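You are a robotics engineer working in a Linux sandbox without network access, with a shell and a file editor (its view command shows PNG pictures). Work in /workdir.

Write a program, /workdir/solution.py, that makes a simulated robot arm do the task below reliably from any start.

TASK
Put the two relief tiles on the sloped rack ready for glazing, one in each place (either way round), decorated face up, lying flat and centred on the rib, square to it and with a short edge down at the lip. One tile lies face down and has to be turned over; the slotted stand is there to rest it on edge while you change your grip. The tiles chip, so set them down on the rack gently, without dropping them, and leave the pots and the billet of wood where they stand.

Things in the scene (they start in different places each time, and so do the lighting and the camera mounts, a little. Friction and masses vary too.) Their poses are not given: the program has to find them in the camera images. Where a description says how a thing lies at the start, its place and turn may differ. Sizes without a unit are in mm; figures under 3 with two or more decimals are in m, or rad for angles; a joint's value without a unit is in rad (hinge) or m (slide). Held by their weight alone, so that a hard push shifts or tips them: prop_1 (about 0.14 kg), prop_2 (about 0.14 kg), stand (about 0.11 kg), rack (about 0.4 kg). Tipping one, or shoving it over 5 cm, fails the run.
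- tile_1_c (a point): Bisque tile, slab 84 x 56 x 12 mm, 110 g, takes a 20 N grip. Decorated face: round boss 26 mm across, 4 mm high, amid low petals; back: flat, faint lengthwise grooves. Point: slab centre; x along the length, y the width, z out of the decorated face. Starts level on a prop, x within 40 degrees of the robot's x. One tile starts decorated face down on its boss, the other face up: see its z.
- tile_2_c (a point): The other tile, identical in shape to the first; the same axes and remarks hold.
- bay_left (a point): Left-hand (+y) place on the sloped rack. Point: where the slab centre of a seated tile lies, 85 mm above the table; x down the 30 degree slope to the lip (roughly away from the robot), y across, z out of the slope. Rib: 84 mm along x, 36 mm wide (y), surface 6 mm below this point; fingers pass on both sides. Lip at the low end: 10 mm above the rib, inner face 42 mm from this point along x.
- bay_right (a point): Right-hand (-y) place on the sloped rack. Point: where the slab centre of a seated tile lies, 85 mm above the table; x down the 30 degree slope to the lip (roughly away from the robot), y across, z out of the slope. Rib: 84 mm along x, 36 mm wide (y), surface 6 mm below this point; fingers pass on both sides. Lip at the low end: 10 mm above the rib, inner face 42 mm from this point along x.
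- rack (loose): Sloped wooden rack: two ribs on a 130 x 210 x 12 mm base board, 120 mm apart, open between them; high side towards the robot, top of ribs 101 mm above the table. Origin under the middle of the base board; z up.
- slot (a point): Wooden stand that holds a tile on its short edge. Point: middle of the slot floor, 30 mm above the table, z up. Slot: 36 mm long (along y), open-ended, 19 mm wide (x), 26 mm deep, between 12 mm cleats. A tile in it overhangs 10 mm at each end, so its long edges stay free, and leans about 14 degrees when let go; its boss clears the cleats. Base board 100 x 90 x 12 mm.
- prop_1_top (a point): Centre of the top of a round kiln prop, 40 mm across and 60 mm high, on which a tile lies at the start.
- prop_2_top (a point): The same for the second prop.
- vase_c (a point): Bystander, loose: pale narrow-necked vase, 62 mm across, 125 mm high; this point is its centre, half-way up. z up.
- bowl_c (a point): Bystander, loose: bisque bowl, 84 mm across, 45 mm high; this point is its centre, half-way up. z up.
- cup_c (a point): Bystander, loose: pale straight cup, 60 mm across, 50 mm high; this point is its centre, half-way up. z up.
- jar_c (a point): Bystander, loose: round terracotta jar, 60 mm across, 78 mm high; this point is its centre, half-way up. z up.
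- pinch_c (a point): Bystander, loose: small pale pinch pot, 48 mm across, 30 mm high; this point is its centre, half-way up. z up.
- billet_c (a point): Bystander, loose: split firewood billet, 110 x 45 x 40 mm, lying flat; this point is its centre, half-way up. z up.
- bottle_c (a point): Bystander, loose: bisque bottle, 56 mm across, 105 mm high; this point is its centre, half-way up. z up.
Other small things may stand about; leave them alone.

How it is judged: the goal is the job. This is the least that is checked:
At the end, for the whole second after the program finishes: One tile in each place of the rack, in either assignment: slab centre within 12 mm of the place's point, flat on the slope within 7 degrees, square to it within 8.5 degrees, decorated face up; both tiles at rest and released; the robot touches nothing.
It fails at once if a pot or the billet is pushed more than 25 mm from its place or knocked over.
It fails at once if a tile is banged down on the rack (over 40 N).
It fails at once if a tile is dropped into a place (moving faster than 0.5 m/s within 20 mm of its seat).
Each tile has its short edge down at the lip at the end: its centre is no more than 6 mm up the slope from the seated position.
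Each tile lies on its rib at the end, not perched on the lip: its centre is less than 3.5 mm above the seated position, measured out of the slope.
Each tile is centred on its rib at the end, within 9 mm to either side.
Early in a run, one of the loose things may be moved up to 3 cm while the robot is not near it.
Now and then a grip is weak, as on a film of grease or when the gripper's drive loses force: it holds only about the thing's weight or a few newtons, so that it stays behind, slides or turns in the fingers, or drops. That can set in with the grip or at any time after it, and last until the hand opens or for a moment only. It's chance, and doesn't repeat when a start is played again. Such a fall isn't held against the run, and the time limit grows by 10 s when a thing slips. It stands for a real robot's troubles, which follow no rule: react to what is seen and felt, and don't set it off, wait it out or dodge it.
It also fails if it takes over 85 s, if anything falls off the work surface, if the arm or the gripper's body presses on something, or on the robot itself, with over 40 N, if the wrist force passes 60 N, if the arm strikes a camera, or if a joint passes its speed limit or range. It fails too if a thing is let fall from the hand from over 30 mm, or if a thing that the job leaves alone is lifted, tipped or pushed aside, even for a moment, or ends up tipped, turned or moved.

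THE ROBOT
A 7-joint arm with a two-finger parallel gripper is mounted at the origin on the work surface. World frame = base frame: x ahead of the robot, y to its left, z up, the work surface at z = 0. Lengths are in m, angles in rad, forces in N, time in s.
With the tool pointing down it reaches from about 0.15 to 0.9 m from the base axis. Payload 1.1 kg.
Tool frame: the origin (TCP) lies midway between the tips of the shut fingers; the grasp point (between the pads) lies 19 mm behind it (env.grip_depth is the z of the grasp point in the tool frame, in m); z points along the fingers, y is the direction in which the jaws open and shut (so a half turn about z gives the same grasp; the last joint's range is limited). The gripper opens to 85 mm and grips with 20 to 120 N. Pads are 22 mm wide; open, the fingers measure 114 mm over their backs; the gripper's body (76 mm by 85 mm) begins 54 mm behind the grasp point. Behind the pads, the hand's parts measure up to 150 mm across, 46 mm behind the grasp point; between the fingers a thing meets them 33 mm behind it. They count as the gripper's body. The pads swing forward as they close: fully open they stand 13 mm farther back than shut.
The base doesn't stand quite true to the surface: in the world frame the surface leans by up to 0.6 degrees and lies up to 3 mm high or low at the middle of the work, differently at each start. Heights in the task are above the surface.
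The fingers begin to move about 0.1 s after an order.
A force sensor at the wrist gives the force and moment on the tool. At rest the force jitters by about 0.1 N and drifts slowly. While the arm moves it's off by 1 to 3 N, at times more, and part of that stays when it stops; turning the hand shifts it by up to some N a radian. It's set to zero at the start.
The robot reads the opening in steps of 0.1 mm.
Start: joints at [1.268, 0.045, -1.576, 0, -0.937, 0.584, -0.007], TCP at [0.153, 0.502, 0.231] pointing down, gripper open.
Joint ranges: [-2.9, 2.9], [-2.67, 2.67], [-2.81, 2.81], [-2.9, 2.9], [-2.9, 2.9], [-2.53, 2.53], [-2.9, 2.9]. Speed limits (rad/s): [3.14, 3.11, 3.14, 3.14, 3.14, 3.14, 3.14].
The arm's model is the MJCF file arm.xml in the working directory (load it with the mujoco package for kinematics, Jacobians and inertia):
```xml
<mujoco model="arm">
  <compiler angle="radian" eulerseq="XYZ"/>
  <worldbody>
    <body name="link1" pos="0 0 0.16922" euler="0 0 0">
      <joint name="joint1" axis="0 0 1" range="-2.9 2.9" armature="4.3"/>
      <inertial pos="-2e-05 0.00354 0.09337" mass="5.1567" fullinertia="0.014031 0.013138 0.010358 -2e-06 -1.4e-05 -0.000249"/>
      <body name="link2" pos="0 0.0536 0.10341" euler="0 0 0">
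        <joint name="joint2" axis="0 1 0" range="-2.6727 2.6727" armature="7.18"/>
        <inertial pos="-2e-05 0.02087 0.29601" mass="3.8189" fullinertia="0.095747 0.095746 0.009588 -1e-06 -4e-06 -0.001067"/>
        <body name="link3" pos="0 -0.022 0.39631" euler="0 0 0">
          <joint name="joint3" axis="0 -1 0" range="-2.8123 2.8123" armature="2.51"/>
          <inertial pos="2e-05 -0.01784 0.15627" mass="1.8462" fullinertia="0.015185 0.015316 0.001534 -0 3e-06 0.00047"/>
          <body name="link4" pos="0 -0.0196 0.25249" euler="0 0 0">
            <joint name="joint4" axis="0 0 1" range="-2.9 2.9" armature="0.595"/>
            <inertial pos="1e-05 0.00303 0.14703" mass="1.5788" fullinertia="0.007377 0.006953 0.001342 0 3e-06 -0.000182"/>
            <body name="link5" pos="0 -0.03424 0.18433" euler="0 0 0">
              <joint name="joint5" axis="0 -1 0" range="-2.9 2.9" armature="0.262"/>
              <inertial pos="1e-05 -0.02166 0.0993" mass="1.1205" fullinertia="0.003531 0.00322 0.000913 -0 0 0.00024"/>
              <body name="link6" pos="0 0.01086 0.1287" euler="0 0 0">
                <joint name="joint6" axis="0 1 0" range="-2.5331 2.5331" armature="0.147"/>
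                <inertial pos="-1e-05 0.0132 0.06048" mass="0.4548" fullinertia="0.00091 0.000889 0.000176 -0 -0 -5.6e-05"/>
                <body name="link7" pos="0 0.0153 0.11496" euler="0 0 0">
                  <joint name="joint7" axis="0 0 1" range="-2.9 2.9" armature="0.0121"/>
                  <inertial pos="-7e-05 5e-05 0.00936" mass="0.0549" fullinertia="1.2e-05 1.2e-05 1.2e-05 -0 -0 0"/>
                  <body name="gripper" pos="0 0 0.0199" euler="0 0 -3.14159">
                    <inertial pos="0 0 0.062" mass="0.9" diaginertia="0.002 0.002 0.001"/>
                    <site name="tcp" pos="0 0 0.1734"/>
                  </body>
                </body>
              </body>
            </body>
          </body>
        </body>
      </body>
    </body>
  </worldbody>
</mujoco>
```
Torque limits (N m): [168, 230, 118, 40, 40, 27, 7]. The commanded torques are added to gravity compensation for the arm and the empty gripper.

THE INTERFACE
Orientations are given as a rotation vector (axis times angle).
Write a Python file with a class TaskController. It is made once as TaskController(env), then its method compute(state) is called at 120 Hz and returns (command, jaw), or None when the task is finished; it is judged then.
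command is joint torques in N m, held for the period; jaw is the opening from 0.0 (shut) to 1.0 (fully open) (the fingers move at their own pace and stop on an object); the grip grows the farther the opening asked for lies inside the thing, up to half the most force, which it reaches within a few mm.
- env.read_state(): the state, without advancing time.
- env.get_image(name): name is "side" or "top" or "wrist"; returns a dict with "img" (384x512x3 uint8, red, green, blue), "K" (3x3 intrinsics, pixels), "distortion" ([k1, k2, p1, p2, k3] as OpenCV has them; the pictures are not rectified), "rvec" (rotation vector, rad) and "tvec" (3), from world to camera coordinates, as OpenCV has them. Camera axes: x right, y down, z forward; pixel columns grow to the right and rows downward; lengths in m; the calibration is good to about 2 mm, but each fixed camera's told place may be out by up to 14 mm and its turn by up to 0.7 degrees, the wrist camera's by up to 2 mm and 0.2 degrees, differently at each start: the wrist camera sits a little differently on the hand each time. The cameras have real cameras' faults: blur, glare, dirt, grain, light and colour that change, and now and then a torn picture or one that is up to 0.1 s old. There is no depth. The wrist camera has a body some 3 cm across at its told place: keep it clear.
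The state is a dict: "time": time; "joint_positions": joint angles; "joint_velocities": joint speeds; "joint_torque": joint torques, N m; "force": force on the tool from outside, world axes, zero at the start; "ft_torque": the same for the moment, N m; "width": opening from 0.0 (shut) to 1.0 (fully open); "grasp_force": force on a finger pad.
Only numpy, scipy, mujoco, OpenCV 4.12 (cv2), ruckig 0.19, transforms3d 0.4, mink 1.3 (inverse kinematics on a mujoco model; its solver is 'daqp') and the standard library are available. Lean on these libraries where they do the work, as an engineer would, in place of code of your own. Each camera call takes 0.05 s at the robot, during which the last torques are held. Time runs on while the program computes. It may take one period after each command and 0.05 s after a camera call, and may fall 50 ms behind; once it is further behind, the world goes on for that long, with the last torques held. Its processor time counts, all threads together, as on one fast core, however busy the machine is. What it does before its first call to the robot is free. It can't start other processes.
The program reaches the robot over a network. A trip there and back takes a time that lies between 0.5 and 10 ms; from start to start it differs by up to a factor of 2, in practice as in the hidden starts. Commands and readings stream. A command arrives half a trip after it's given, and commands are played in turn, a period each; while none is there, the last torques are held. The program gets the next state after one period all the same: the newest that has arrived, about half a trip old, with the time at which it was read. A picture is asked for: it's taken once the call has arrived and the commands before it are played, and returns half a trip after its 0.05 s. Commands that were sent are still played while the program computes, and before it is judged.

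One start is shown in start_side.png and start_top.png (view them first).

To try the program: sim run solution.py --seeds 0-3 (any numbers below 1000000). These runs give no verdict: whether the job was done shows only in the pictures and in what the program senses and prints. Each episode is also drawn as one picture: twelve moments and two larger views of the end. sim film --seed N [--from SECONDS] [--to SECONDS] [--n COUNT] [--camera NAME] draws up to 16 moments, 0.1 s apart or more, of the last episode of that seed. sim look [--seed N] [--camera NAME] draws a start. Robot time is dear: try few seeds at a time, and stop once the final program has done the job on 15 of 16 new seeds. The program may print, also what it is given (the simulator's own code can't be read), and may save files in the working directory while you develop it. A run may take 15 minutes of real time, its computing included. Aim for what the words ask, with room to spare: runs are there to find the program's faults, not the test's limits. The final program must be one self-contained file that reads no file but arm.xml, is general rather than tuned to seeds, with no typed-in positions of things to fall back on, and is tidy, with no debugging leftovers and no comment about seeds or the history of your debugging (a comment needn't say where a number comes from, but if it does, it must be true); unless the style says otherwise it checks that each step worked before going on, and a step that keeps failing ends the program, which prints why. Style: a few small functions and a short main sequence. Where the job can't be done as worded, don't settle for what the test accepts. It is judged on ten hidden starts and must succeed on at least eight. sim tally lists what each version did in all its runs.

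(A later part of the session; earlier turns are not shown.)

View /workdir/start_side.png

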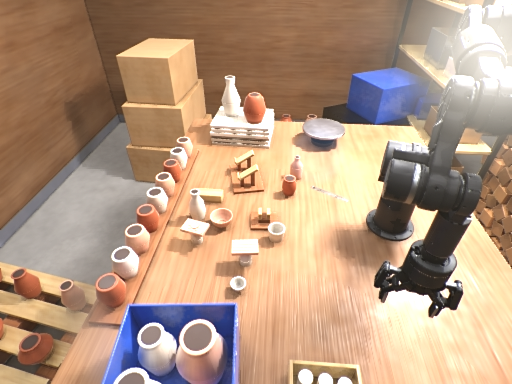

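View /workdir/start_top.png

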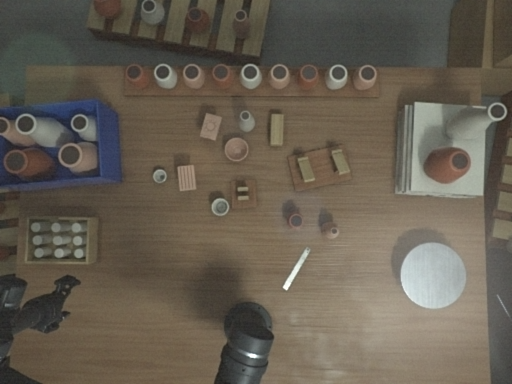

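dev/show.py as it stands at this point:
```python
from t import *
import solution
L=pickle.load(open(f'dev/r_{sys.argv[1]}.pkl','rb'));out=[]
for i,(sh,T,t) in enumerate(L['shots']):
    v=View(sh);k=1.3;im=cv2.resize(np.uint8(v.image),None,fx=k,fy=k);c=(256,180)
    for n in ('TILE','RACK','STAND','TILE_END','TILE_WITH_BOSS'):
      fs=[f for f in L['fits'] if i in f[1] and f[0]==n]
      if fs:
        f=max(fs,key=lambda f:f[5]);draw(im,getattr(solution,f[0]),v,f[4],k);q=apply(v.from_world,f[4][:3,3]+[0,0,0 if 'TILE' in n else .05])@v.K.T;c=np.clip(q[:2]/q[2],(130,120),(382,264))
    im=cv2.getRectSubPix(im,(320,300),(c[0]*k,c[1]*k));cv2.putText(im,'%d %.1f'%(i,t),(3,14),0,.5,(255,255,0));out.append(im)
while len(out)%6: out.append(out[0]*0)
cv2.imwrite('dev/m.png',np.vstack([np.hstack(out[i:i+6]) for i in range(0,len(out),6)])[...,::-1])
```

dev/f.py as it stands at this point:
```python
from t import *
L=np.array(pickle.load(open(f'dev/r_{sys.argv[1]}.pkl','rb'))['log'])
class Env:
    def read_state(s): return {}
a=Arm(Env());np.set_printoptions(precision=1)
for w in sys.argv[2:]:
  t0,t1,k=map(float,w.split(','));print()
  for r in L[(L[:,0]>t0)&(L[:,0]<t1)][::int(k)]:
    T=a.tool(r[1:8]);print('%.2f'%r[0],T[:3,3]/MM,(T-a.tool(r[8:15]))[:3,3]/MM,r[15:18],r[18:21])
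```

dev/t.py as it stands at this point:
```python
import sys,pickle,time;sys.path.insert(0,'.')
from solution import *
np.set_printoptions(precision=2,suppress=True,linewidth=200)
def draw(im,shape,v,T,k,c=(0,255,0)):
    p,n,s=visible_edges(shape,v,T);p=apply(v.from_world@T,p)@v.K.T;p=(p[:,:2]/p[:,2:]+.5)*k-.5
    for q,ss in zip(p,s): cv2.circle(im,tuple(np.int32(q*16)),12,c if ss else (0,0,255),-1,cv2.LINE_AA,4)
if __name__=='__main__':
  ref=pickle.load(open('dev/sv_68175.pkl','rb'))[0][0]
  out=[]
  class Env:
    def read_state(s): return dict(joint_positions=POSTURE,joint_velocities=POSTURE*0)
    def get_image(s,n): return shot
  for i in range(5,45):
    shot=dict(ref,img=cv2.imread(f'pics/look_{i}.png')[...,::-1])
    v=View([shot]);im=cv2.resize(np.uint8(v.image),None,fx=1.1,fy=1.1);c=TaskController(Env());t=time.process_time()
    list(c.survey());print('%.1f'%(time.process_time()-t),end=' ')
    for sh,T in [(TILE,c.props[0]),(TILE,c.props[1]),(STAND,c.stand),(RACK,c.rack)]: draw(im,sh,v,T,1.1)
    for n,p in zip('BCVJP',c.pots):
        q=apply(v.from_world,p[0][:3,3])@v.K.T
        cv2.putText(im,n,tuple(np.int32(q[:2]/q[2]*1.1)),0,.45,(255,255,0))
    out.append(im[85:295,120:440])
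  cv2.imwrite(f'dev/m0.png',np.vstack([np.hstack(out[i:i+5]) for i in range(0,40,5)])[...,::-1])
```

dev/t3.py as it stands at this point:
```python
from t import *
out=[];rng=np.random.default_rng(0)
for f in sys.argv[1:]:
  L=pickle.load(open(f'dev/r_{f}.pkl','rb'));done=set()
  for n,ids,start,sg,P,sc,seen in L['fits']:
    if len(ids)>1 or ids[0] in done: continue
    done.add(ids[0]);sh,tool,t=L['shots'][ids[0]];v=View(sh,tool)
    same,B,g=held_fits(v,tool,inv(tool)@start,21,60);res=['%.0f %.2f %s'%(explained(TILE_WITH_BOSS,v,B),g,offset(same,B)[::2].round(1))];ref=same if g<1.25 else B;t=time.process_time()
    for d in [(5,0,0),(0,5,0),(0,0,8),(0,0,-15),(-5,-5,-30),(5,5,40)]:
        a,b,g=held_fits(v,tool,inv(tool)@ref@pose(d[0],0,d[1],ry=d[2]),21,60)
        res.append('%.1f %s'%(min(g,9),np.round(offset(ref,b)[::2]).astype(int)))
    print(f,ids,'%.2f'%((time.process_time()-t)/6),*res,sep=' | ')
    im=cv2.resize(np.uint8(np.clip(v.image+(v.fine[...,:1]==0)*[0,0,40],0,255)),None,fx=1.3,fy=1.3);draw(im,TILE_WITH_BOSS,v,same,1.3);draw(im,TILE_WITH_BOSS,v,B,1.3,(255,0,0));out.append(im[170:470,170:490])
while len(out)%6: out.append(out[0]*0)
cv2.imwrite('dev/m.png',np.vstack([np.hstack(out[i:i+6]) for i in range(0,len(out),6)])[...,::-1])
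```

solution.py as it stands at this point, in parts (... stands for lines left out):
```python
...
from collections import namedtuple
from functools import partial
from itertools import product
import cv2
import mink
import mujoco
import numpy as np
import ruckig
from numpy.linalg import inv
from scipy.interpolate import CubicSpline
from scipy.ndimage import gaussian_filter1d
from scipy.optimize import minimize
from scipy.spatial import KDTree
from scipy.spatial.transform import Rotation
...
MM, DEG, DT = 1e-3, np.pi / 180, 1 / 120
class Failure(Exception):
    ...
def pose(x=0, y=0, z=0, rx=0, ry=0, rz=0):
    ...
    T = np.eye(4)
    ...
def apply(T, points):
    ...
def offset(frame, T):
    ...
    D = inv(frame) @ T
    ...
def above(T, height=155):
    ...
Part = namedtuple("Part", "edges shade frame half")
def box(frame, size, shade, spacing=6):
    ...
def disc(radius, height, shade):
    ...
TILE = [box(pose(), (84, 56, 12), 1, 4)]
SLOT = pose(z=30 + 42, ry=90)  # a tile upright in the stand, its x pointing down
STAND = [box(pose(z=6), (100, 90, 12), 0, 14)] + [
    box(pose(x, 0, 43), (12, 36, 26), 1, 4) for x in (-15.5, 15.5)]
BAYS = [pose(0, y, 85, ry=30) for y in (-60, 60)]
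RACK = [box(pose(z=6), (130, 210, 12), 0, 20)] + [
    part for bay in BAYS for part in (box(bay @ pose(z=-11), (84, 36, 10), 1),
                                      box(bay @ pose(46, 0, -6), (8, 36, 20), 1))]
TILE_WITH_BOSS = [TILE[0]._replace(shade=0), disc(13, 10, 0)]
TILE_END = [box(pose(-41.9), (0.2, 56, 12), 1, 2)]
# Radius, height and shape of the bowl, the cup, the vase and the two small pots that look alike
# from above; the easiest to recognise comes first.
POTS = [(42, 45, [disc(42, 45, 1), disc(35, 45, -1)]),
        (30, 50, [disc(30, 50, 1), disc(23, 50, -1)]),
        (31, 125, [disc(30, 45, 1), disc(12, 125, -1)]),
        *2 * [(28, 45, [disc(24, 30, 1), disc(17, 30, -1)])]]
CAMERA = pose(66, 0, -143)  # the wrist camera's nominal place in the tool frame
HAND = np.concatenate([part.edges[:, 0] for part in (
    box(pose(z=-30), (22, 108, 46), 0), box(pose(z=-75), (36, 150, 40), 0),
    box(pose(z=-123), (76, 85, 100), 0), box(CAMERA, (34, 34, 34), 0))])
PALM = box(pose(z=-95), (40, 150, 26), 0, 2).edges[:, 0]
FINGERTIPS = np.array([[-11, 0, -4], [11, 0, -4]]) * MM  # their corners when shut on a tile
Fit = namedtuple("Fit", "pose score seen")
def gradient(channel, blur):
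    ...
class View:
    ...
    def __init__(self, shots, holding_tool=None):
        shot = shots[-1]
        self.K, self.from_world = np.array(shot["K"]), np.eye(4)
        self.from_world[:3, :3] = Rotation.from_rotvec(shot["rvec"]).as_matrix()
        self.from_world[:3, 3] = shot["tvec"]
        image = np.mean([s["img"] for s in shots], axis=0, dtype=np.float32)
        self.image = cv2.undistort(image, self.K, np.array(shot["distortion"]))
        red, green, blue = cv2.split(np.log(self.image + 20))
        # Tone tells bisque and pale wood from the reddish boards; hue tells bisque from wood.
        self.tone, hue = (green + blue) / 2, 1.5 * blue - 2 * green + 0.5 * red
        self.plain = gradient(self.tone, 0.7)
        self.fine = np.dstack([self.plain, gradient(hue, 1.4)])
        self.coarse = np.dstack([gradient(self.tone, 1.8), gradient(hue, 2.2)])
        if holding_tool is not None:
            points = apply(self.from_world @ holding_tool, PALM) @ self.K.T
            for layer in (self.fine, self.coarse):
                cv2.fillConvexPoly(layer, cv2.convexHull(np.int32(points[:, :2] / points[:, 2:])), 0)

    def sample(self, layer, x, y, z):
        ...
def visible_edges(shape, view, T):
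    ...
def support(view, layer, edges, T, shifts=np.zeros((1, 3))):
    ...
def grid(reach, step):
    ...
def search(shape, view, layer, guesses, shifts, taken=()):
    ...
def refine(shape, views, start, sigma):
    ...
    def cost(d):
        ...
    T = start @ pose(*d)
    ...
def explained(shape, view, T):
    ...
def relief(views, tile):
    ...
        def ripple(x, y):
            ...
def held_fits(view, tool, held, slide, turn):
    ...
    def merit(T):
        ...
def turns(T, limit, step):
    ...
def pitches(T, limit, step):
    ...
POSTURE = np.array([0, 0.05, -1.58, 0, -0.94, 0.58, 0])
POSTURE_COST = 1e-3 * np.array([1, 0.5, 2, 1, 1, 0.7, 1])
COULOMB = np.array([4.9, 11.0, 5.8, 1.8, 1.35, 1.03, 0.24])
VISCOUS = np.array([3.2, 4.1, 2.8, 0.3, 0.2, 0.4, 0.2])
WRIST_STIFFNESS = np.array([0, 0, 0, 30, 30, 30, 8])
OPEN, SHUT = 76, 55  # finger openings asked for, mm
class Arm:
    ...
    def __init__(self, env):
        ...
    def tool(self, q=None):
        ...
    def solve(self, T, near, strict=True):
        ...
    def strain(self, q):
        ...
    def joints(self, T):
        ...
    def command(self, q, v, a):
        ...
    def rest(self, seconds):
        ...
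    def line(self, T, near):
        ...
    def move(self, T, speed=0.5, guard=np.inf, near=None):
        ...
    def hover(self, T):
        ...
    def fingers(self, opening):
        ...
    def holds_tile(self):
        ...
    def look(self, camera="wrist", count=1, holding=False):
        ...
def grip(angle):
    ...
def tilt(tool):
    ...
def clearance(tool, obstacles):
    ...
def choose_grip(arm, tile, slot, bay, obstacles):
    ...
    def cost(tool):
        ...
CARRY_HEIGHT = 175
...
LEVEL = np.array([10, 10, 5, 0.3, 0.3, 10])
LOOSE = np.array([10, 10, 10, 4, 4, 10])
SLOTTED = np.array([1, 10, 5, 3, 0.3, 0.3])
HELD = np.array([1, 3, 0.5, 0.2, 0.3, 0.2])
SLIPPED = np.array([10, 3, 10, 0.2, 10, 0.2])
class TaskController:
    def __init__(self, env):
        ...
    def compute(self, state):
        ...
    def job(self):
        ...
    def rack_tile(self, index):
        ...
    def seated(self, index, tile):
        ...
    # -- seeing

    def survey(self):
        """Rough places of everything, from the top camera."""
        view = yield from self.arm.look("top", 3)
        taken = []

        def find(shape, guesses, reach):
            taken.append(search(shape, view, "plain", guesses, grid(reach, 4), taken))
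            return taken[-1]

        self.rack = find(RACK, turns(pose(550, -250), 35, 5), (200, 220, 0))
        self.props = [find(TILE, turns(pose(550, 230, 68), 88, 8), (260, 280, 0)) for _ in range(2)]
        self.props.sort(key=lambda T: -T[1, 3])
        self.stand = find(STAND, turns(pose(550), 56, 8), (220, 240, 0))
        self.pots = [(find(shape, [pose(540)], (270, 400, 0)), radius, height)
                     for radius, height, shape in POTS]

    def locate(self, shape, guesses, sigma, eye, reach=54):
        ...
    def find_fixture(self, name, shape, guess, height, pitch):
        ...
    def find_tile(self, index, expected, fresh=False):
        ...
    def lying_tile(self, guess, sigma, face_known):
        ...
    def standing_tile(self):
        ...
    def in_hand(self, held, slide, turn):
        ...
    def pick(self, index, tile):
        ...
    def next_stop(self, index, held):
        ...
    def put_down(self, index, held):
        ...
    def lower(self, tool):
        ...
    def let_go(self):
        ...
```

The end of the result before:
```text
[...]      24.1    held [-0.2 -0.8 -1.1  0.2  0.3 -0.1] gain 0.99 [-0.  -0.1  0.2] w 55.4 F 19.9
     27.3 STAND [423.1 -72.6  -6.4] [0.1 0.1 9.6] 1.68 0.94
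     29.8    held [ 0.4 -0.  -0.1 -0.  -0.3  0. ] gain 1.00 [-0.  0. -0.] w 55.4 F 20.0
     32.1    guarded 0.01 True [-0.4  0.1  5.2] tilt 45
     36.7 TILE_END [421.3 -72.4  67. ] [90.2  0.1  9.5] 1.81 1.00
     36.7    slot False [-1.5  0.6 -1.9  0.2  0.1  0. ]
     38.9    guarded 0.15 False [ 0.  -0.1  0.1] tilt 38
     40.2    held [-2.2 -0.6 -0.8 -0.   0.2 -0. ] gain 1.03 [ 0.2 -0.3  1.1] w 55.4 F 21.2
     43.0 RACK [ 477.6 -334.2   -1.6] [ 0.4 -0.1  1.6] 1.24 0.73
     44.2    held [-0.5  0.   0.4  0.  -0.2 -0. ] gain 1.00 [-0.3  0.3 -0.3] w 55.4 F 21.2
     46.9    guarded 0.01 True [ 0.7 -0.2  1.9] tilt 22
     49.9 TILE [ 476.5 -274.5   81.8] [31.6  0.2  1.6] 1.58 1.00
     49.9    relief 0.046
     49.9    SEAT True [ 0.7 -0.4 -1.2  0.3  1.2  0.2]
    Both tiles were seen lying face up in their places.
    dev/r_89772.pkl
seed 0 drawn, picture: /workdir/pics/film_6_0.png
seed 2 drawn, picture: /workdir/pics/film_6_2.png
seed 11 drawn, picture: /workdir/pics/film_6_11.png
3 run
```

```bash
cd /workdir; python dev/show.py 99384; python dev/f.py 68175 14.0,14.9,6 45.9,46.8,6 36.8,39.6,12;  python dev/f.py 89772 46.2,47.2,6
```

View /workdir/dev/m.png

View /workdir/pics/film_6_11.png

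```text

14.01 [ 463.  -354.7   80.7] [ 0.  -0.   0.2] [ 0.4 -0.6 -1.3] [55.4 18.2 55. ]
14.06 [ 463.1 -354.8   80.4] [ 0.1 -0.1  0.2] [ 0.4 -0.2 -1.3] [55.4 18.2 55. ]
14.11 [ 463.2 -354.9   79.9] [ 0.3 -0.2  0.1] [ 0.5 -0.5 -1.1] [55.4 18.2 55. ]
14.16 [ 463.2 -354.8   79.3] [ 0.2 -0.1 -0.1] [ 0.6 -0.3 -1.4] [55.4 18.2 55. ]
14.21 [ 463.  -354.7   78.7] [ 0.1 -0.  -0.2] [ 0.7 -0.6 -1.2] [55.4 18.2 55. ]
14.26 [ 462.9 -354.7   78.2] [ 0.1  0.  -0.2] [ 0.4 -0.7 -1.6] [55.4 18.2 55. ]
14.31 [ 462.9 -354.7   77.8] [ 0.1  0.  -0.2] [ 0.4 -0.5 -1.3] [55.4 18.2 55. ]
14.36 [ 462.9 -354.6   77.3] [ 0.1  0.  -0.1] [ 0.4 -0.7 -1.6] [55.4 18.2 55. ]
14.41 [ 462.9 -354.6   76.9] [ 0.1  0.  -0.1] [ 0.7 -0.7 -1.4] [55.4 18.2 55. ]
14.46 [ 462.9 -354.6   76.4] [ 0.1  0.  -0.1] [ 0.6 -0.8 -1.6] [55.4 18.2 55. ]
14.51 [ 462.9 -354.6   75.9] [ 0.1  0.  -0.1] [ 0.6 -0.4 -1. ] [55.4 18.2 55. ]
14.56 [ 463.  -354.7   75.5] [ 0.2 -0.   0. ] [ 1.3 -0.5  0.9] [55.4 18.5 55. ]
14.61 [ 463.1 -354.7   75.4] [0. 0. 0.] [ 1.5 -0.7  0.9] [55.4 18.5 55.9]
14.66 [ 463.1 -354.7   75.4] [0. 0. 0.] [ 1.3 -0.7  0.6] [55.4 18.5 57.7]
14.71 [ 463.1 -354.7   75.4] [0. 0. 0.] [ 1.9 -0.7  0. ] [55.5 12.7 59.6]
14.76 [ 463.  -354.7   75.4] [0. 0. 0.] [ 0.6 -0.6 -0.1] [57.   0.  61.4]
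14.81 [ 463.  -354.7   75.4] [0. 0. 0.] [ 0.8 -0.5 -0.2] [58.9  0.  63.8]
14.86 [ 463.  -354.7   75.4] [0. 0. 0.] [ 0.4 -0.7 -0.4] [60.7  0.  67.5]

45.91 [ 459.5 -234.2   84.6] [-0.1  0.2 -0. ] [ 0.8 -0.9 -0.5] [55.4 21.8 55. ]
45.96 [ 459.5 -234.1   84.1] [-0.   0.4 -0.2] [ 0.8 -0.5 -1.1] [55.4 21.8 55. ]
46.01 [ 459.5 -234.    83.6] [-0.   0.5 -0.2] [ 0.6 -0.3 -0.7] [55.4 21.8 55. ]
46.06 [ 459.5 -234.    83.1] [-0.   0.5 -0.2] [ 0.6 -0.7 -0.4] [55.4 21.8 55. ]
46.11 [ 459.5 -234.    82.6] [-0.1  0.4 -0.2] [ 0.4 -0.7 -0.5] [55.4 21.8 55. ]
46.16 [ 459.5 -234.2   82.2] [-0.   0.3 -0.1] [ 0.5 -0.5 -0.7] [55.4 21.8 55. ]
46.21 [ 459.5 -234.3   81.8] [-0.   0.2 -0.1] [ 0.6 -0.6 -0.3] [55.4 21.8 55. ]
46.26 [ 459.5 -234.4   81.3] [-0.   0.2 -0.1] [ 0.6 -0.7 -0.4] [55.4 21.8 55. ]
46.31 [ 459.5 -234.4   80.8] [-0.   0.1 -0. ] [ 0.6 -0.7 -0.9] [55.4 21.8 55. ]
46.36 [ 459.5 -234.4   80.3] [-0.   0.1 -0. ] [ 0.3 -0.5 -0.8] [55.4 21.8 55. ]
46.41 [ 459.5 -234.4   79.8] [-0.   0.1 -0. ] [ 0.5 -0.3 -0.8] [55.4 21.8 55. ]
46.46 [ 459.6 -234.5   79.4] [0.  0.1 0. ] [1.4 0.3 1.6] [55.4 22.  55. ]
46.51 [ 459.9 -234.6   79.2] [ 0.4 -0.1  0.3] [ 1.1 -0.2  1. ] [55.4 22.  55. ]
46.56 [ 460.  -234.6   79.1] [0. 0. 0.] [ 1.4 -0.9  1.4] [55.4 21.9 55.6]
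46.61 [ 460.  -234.6   79.1] [0. 0. 0.] [ 1.7 -0.9  1.5] [55.4 22.  57.4]
46.66 [ 460.  -234.6   79.1] [0. 0. 0.] [ 1.7 -0.8  1.7] [55.4 22.  59.3]
46.71 [ 460.  -234.6   79.1] [0. 0. 0.] [ 0.5 -0.6  0.9] [56.8  0.  61.1]
46.76 [ 460.  -234.6   79.1] [0. 0. 0.] [ 0.3 -0.6  0.7] [58.6  0.  63.2]

36.81 [419.3 -22.4 165.2] [-0.1  0.2  0. ] [-0.6 -1.3  0.1] [76.  0. 76.]
36.91 [431.2 -17.3 163.1] [-0.2  0.1  0. ] [ 0.9 -1.  -0.9] [76.  0. 76.]
37.01 [445.8 -10.9 160.4] [-0.1  0.   0. ] [ 2.4 -0.8  0.3] [76.  0. 76.]
37.11 [459.4  -5.  157.9] [-0. -0. -0.] [ 1.1 -1.9 -0.2] [76.  0. 76.]
37.21 [469.2  -0.8 156.1] [ 0.1  0.  -0. ] [ 1.5 -1.6 -0.6] [76.  0. 76.]
37.31 [474.4   1.5 155.2] [ 0.2  0.  -0. ] [ 1.5 -1.1 -0.7] [76.  0. 76.]
37.41 [475.7   1.9 155. ] [ 0.2 -0.1 -0. ] [ 1.  -0.7 -0.4] [76.  0. 76.]
37.51 [475.7   1.9 155. ] [-0.  0. -0.] [ 0.6 -0.9 -0.4] [76.  0. 76.]
37.61 [475.7   1.9 154.4] [0.  0.  0.1] [ 0.4 -1.  -0.2] [76.  0. 76.]
37.71 [475.7   2.  148.8] [ 0.   0.1 -0.1] [ 0.8 -0.8  0.3] [76.  0. 76.]
37.81 [475.5   2.1 137.8] [-0.2  0.2 -0.1] [ 0.1 -0.5  0.3] [76.  0. 76.]
37.91 [475.5   2.  123.2] [-0.   0.1  0. ] [ 0.3 -1.6  0.6] [76.  0. 76.]
38.01 [475.6   2.  108.2] [0.1 0.  0. ] [ 0.3 -0.   0.3] [76.  0. 76.]
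38.11 [475.5   2.   93.2] [-0.  0.  0.] [ 0.3 -1.1  0.4] [76.  0. 76.]
38.21 [475.5   2.   79.3] [0. 0. 0.] [ 1.  -1.1 -0.3] [76.  0. 76.]
38.31 [475.5   2.   70.3] [0.1 0.  0. ] [ 0.6 -0.5 -1. ] [76.  0. 76.]
38.41 [475.5   2.   67.1] [-0.   0.1  0. ] [ 0.4 -1.1 -0.5] [76.  0. 76.]
38.51 [475.5   2.   66.9] [0.  0.1 0.1] [ 0.3 -0.9 -0.3] [76.  0. 76.]
38.61 [475.5   2.   66.9] [0. 0. 0.] [ 0.4 -0.7 -0.3] [76.   0.  71.1]
38.71 [475.5   2.   67. ] [0. 0. 0.] [ 0.5 -0.5 -0.3] [72.5  0.  63.8]
38.81 [475.5   2.   67. ] [0. 0. 0.] [ 0.4 -0.6 -0.4] [65.2  0.  59.6]
38.91 [475.5   2.   67. ] [0. 0. 0.] [ 0.5 -0.8 -0.4] [60.2  0.  55.9]
39.01 [475.5   2.   67. ] [0. 0. 0.] [ 0.5 -0.8 -0.3] [56.6  0.  55. ]
39.11 [475.5   2.   67. ] [0. 0. 0.] [ 1.1 -0.3  6.7] [55.5 21.6 55. ]
39.21 [475.5   2.   67. ] [-0.  0. -0.] [ 1.  -0.5  6.1] [55.4 21.5 55. ]
39.31 [475.5   2.   67.6] [ 0.  -0.  -0.2] [ 0.2 -0.5 -2.1] [55.4 21.8 55. ]
39.41 [476.   2.  71.] [ 0.6 -0.  -0.3] [ 0.7 -1.  -1.4] [55.4 21.8 55. ]
39.51 [475.8   2.   75.2] [ 0.3  0.  -0.1] [-0.1 -0.6 -1.5] [55.4 21.8 55. ]

46.21 [ 481.2 -273.    76.4] [-0.1  0.1  0. ] [-0.2 -0.1 -1. ] [55.4 21.2 55. ]
46.26 [ 481.1 -273.    75.9] [-0.2  0.2 -0.1] [-0.4 -0.1 -1. ] [55.4 21.2 55. ]
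46.31 [ 481.2 -272.9   75.4] [-0.2  0.3 -0.2] [-0.3 -0.1 -1. ] [55.4 21.2 55. ]
46.36 [ 481.3 -272.8   74.9] [-0.1  0.4 -0.3] [-0.7 -0.3 -1.2] [55.4 21.2 55. ]
46.41 [ 481.3 -272.8   74.4] [-0.   0.4 -0.2] [-0.4 -0.3 -1.5] [55.4 21.2 55. ]
46.46 [ 481.3 -272.8   74. ] [-0.   0.5 -0.2] [-0.7 -0.1 -1.3] [55.4 21.2 55. ]
46.51 [ 481.3 -272.8   73.5] [-0.1  0.4 -0.1] [-0.4 -0.  -1.4] [55.4 21.2 55. ]
46.56 [ 481.2 -272.9   73. ] [-0.1  0.4 -0.1] [-0.3  0.3 -1.1] [55.4 21.2 55. ]
46.61 [ 481.2 -272.9   72.6] [-0.1  0.4 -0.1] [-0.4  0.  -0.9] [55.4 21.2 55. ]
46.66 [ 481.2 -272.9   72.1] [-0.1  0.4 -0.1] [-0.3  0.  -0.9] [55.4 21.2 55. ]
46.71 [ 481.3 -273.    71.6] [-0.1  0.3 -0. ] [-0.1 -0.2 -1. ] [55.4 21.2 55. ]
46.76 [ 481.4 -273.1   71.2] [0.  0.2 0. ] [0.2 0.2 0.1] [55.4 21.3 55. ]
46.81 [ 481.7 -273.4   70.9] [ 0.4 -0.1  0.3] [-0.1  0.2  0.2] [55.4 21.3 55. ]
46.86 [ 482.  -273.6   70.7] [0. 0. 0.] [1.4 0.1 1.7] [55.4 21.5 55. ]
46.91 [ 482.  -273.6   70.7] [0. 0. 0.] [0.4 0.2 1. ] [55.4 21.4 56.8]
46.96 [ 482.  -273.6   70.7] [0. 0. 0.] [0.  0.1 1.2] [55.4 21.4 58.7]
47.01 [ 481.9 -273.5   70.6] [0. 0. 0.] [-0.9  0.3 -0.1] [56.2  0.  60.5]
47.06 [ 481.9 -273.5   70.7] [0. 0. 0.] [-0.7  0.1 -0. ] [58.  0. 62.]
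47.11 [ 481.9 -273.5   70.7] [0. 0. 0.] [-0.5  0.1  0.2] [59.8  0.  65.7]
47.16 [ 481.9 -273.5   70.7] [0. 0. 0.] [-0.5  0.3  0.3] [61.6  0.  69.3]
```

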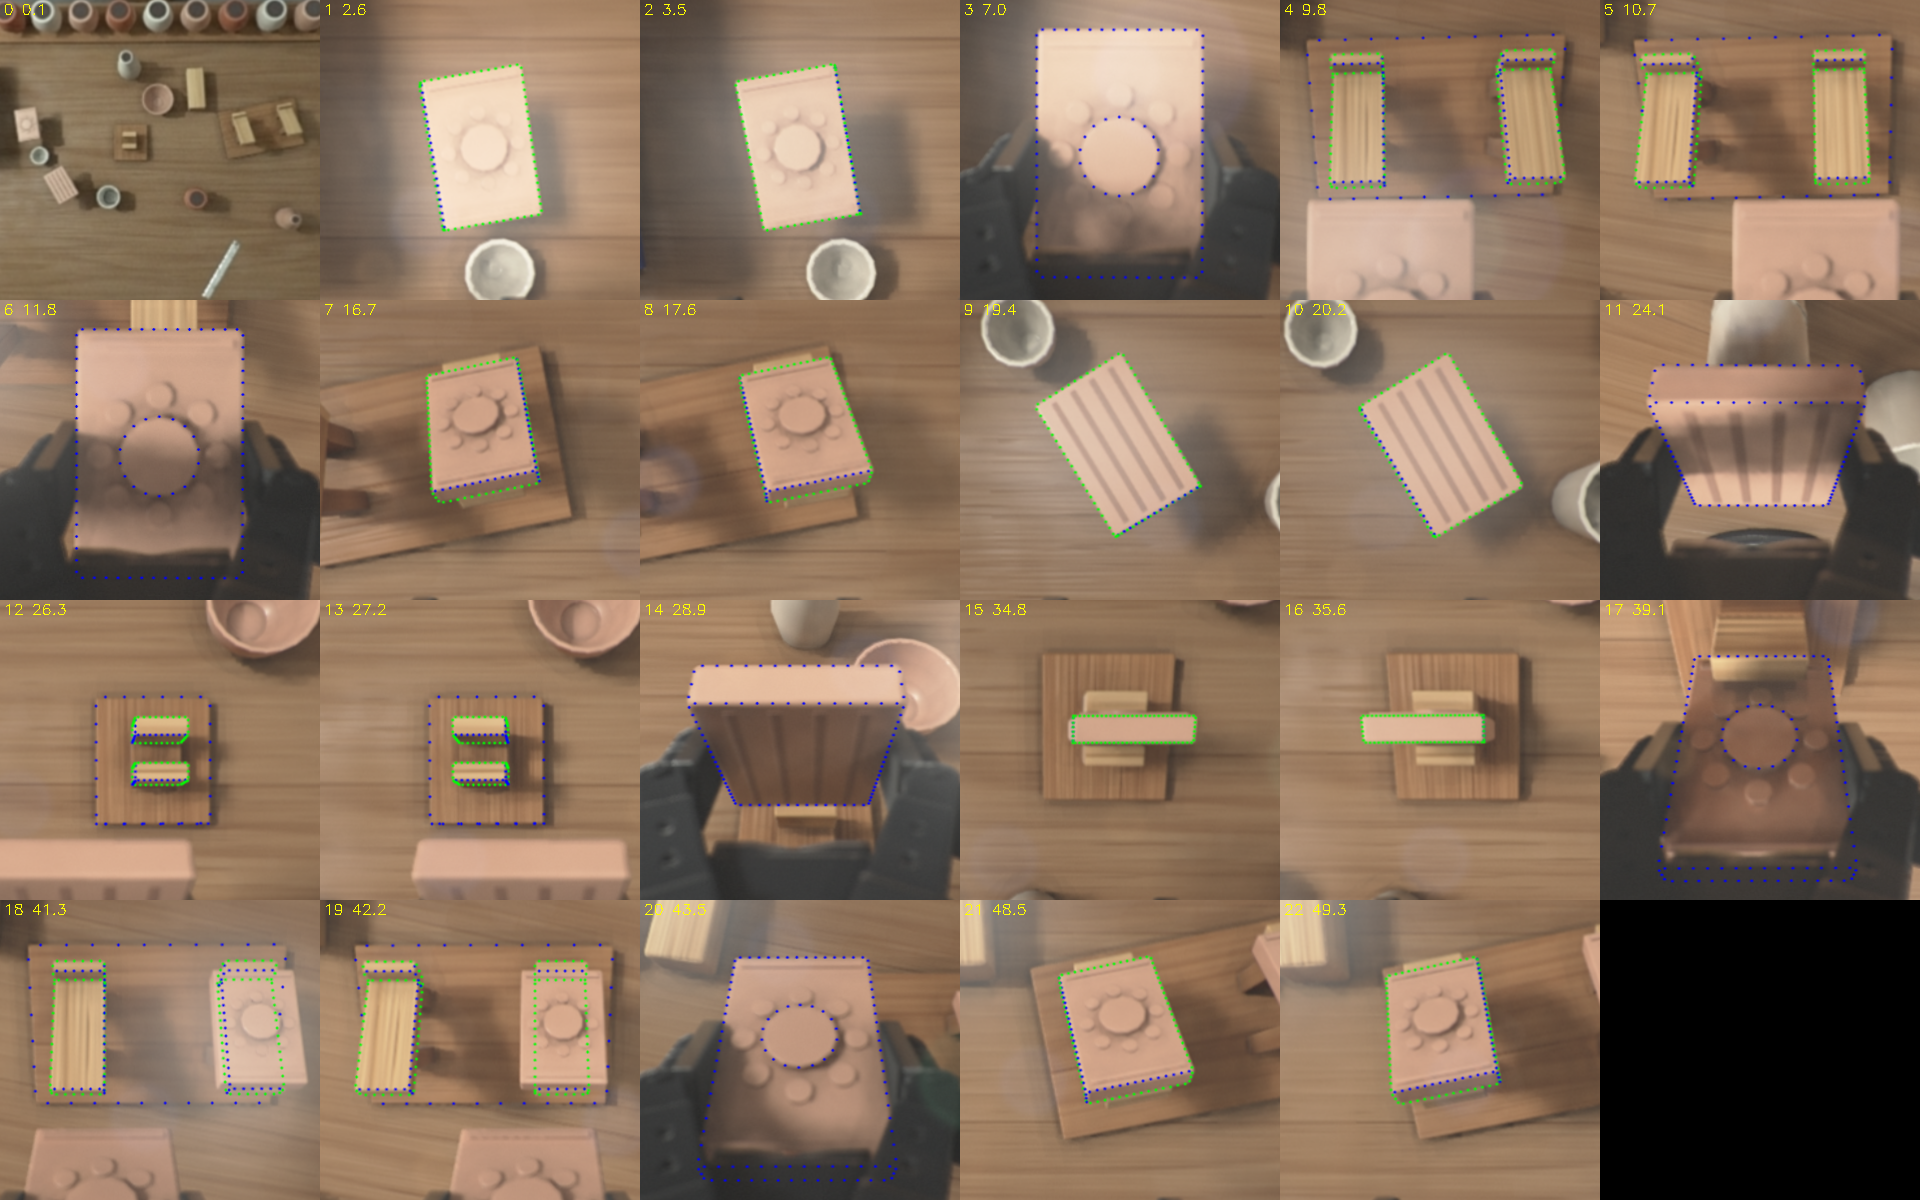

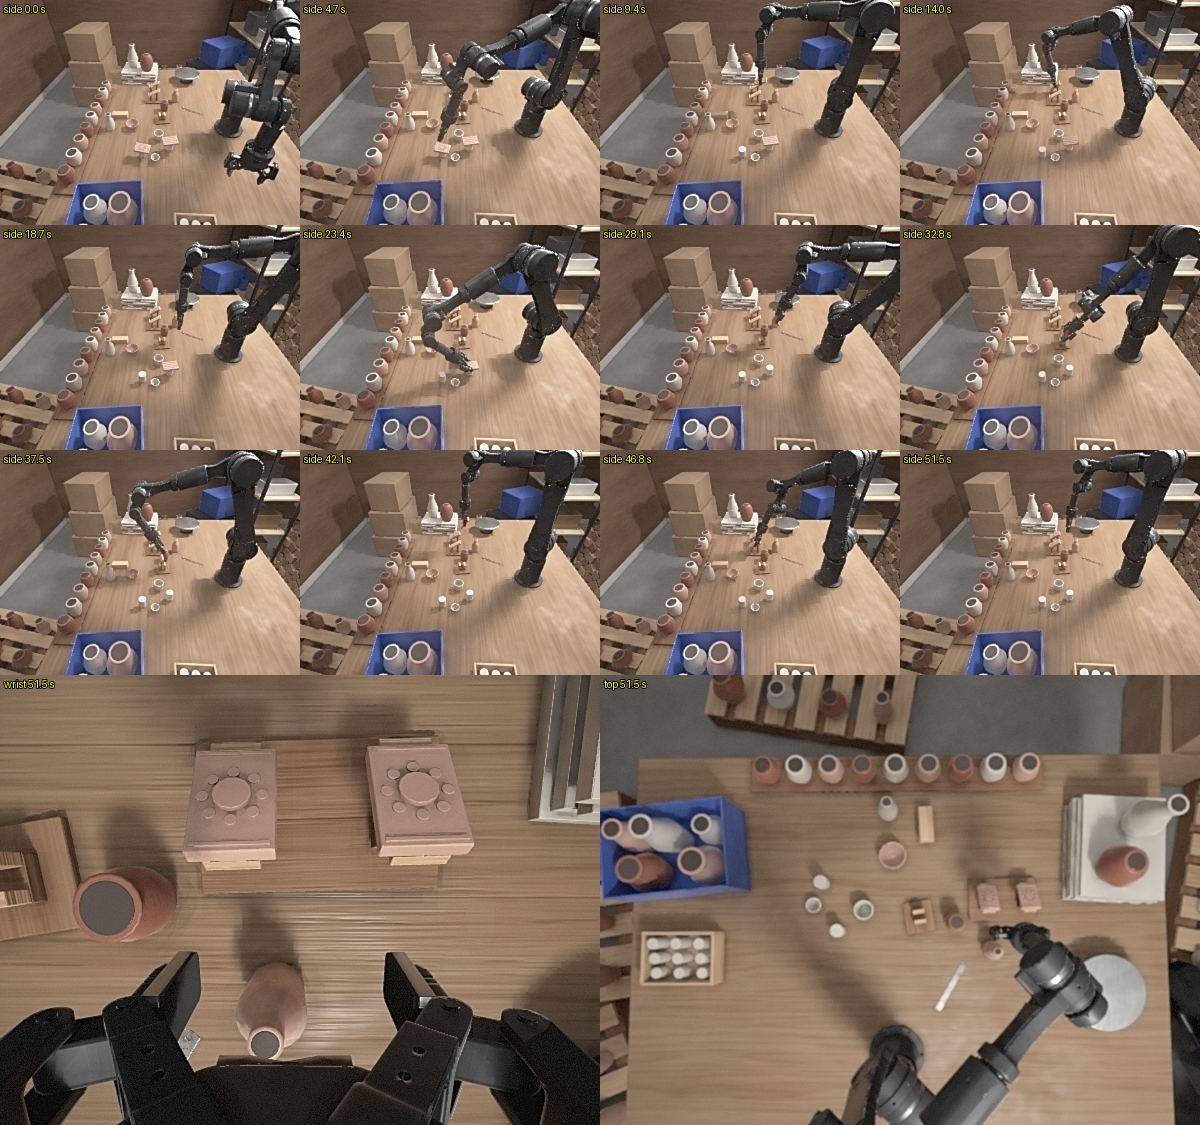

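```bash
cd /workdir; python - <<'E'
s=open('solution.py').read()
def rep(a,b,new):
    global s
    i=s.index(a);j=s.index(b,i) if b else len(s);s=s[:i]+new+s[j:]
rep('# Radius, height and shape','CAMERA =','''# Radius, height, picture layer and shape of each pot; the easiest to recognise comes first.
POTS = [(42, 45, "plain", [disc(42, 45, 1), disc(35, 45, -1)]),  # bowl
        (30, 50, "plain", [disc(30, 50, 1), disc(23, 50, -1)]),  # cup
        (30, 78, "red", [disc(30, 50, 1), disc(18, 78, -1)]),  # jar
        (31, 125, "plain", [disc(30, 45, 1), disc(12, 125, -1)]),  # vase
        (24, 30, "plain", [disc(24, 30, 1), disc(17, 30, -1)]),  # pinch pot
        (28, 105, "fine", [disc(28, 40, 0), disc(9, 105, -1)])]  # bottle
''')
s=s.replace("self.plain = gradient(self.tone, 0.7)","self.plain, self.red = gradient(self.tone, 0.7), gradient(red - green, 0.7)")
s=s.replace('''def find(shape, guesses, reach):
            taken.append(search(shape, view, "plain", guesses''','''def find(shape, guesses, reach, layer="plain"):
            taken.append(search(shape, view, layer, guesses''')
s=s.replace('''[pose(540)], (270, 400, 0)), radius, height)
                     for radius, height, shape in POTS]''','''[pose(520)], (290, 460, 0), layer), radius, height)
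                     for radius, height, layer, shape in POTS]''')
open('solution.py','w').write(s)
E
sed -i "s/BCVJP/BCJVPO/" dev/t.py; export OPENBLAS_NUM_THREADS=1; python dev/t.py &
cat > dev/t4.py <<'E'
from t import *
D=[]
for f in ['68175','99384','89772','a1']:
    L=pickle.load(open(f'dev/r_{f}.pkl','rb'));f=[f for f in L['fits'] if f[0]=='RACK'][0];D.append(([View(L['shots'][i][0]) for i in f[1]],f[4]))
for th,lip,bx in [(6,8,0),(8,8,0),(10,8,0),(12,8,0),(14,8,0),(10,6,0),(10,7,0),(10,9,0),(10,10,0),(10,8,-2),(10,8,2)]:
    R=[box(pose(bx,z=6),(130,210,12),0,20)]+[p for b in BAYS for p in (box(b@pose(z=-6-th/2),(84,36,th),1),box(b@pose(42+lip/2,0,-1-th/2),(lip,36,10+th),1))]
    F=[refine(R,v,T,LEVEL) for v,T in D];print(th,lip,bx,np.array([f.score for f in F]),np.array([f.pose[2,3]/MM for f in F]))
E
python dev/t4.py > dev/o.txt; wait; echo; cat dev/o.txt
```

View /workdir/dev/m0.png

```text
1.2 1.4 1.5 1.4 1.2 1.0 0.8 1.2 1.3 0.9 1.4 1.5 1.1 1.1 1.3 1.0 1.1 1.1 1.2 0.9 1.2 1.2 1.3 1.6 1.2 1.2 1.1 1.3 1.0 1.2 1.2 1.2 1.4 1.0 0.8 1.1 1.2 1.0 0.9 1.0 
6 8 0 [1.47 1.6  1.53 1.5 ] [ 2.58 -1.32 -2.31  1.07]
8 8 0 [1.48 1.56 1.58 1.54] [ 2.94 -1.55 -2.17  0.75]
10 8 0 [1.44 1.54 1.62 1.54] [ 2.96 -1.43 -1.83  0.46]
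12 8 0 [1.42 1.51 1.64 1.49] [ 2.9  -1.03 -1.97  0.36]
14 8 0 [1.36 1.48 1.6  1.39] [ 3.01 -0.4  -1.88  0.04]
10 6 0 [1.38 1.5  1.58 1.47] [ 2.85 -1.47 -1.69  0.84]
10 7 0 [1.41 1.53 1.62 1.51] [ 3.02 -1.4  -1.81  0.62]
10 9 0 [1.47 1.53 1.6  1.55] [ 2.64 -1.23 -2.34  0.25]
10 10 0 [1.44 1.51 1.54 1.53] [ 2.61 -1.21 -2.5   0.4 ]
10 8 -2 [1.4  1.55 1.61 1.49] [ 3.17 -1.4  -1.93  0.38]
10 8 2 [1.43 1.53 1.58 1.49] [ 2.96 -1.58 -1.85  0.63]
```

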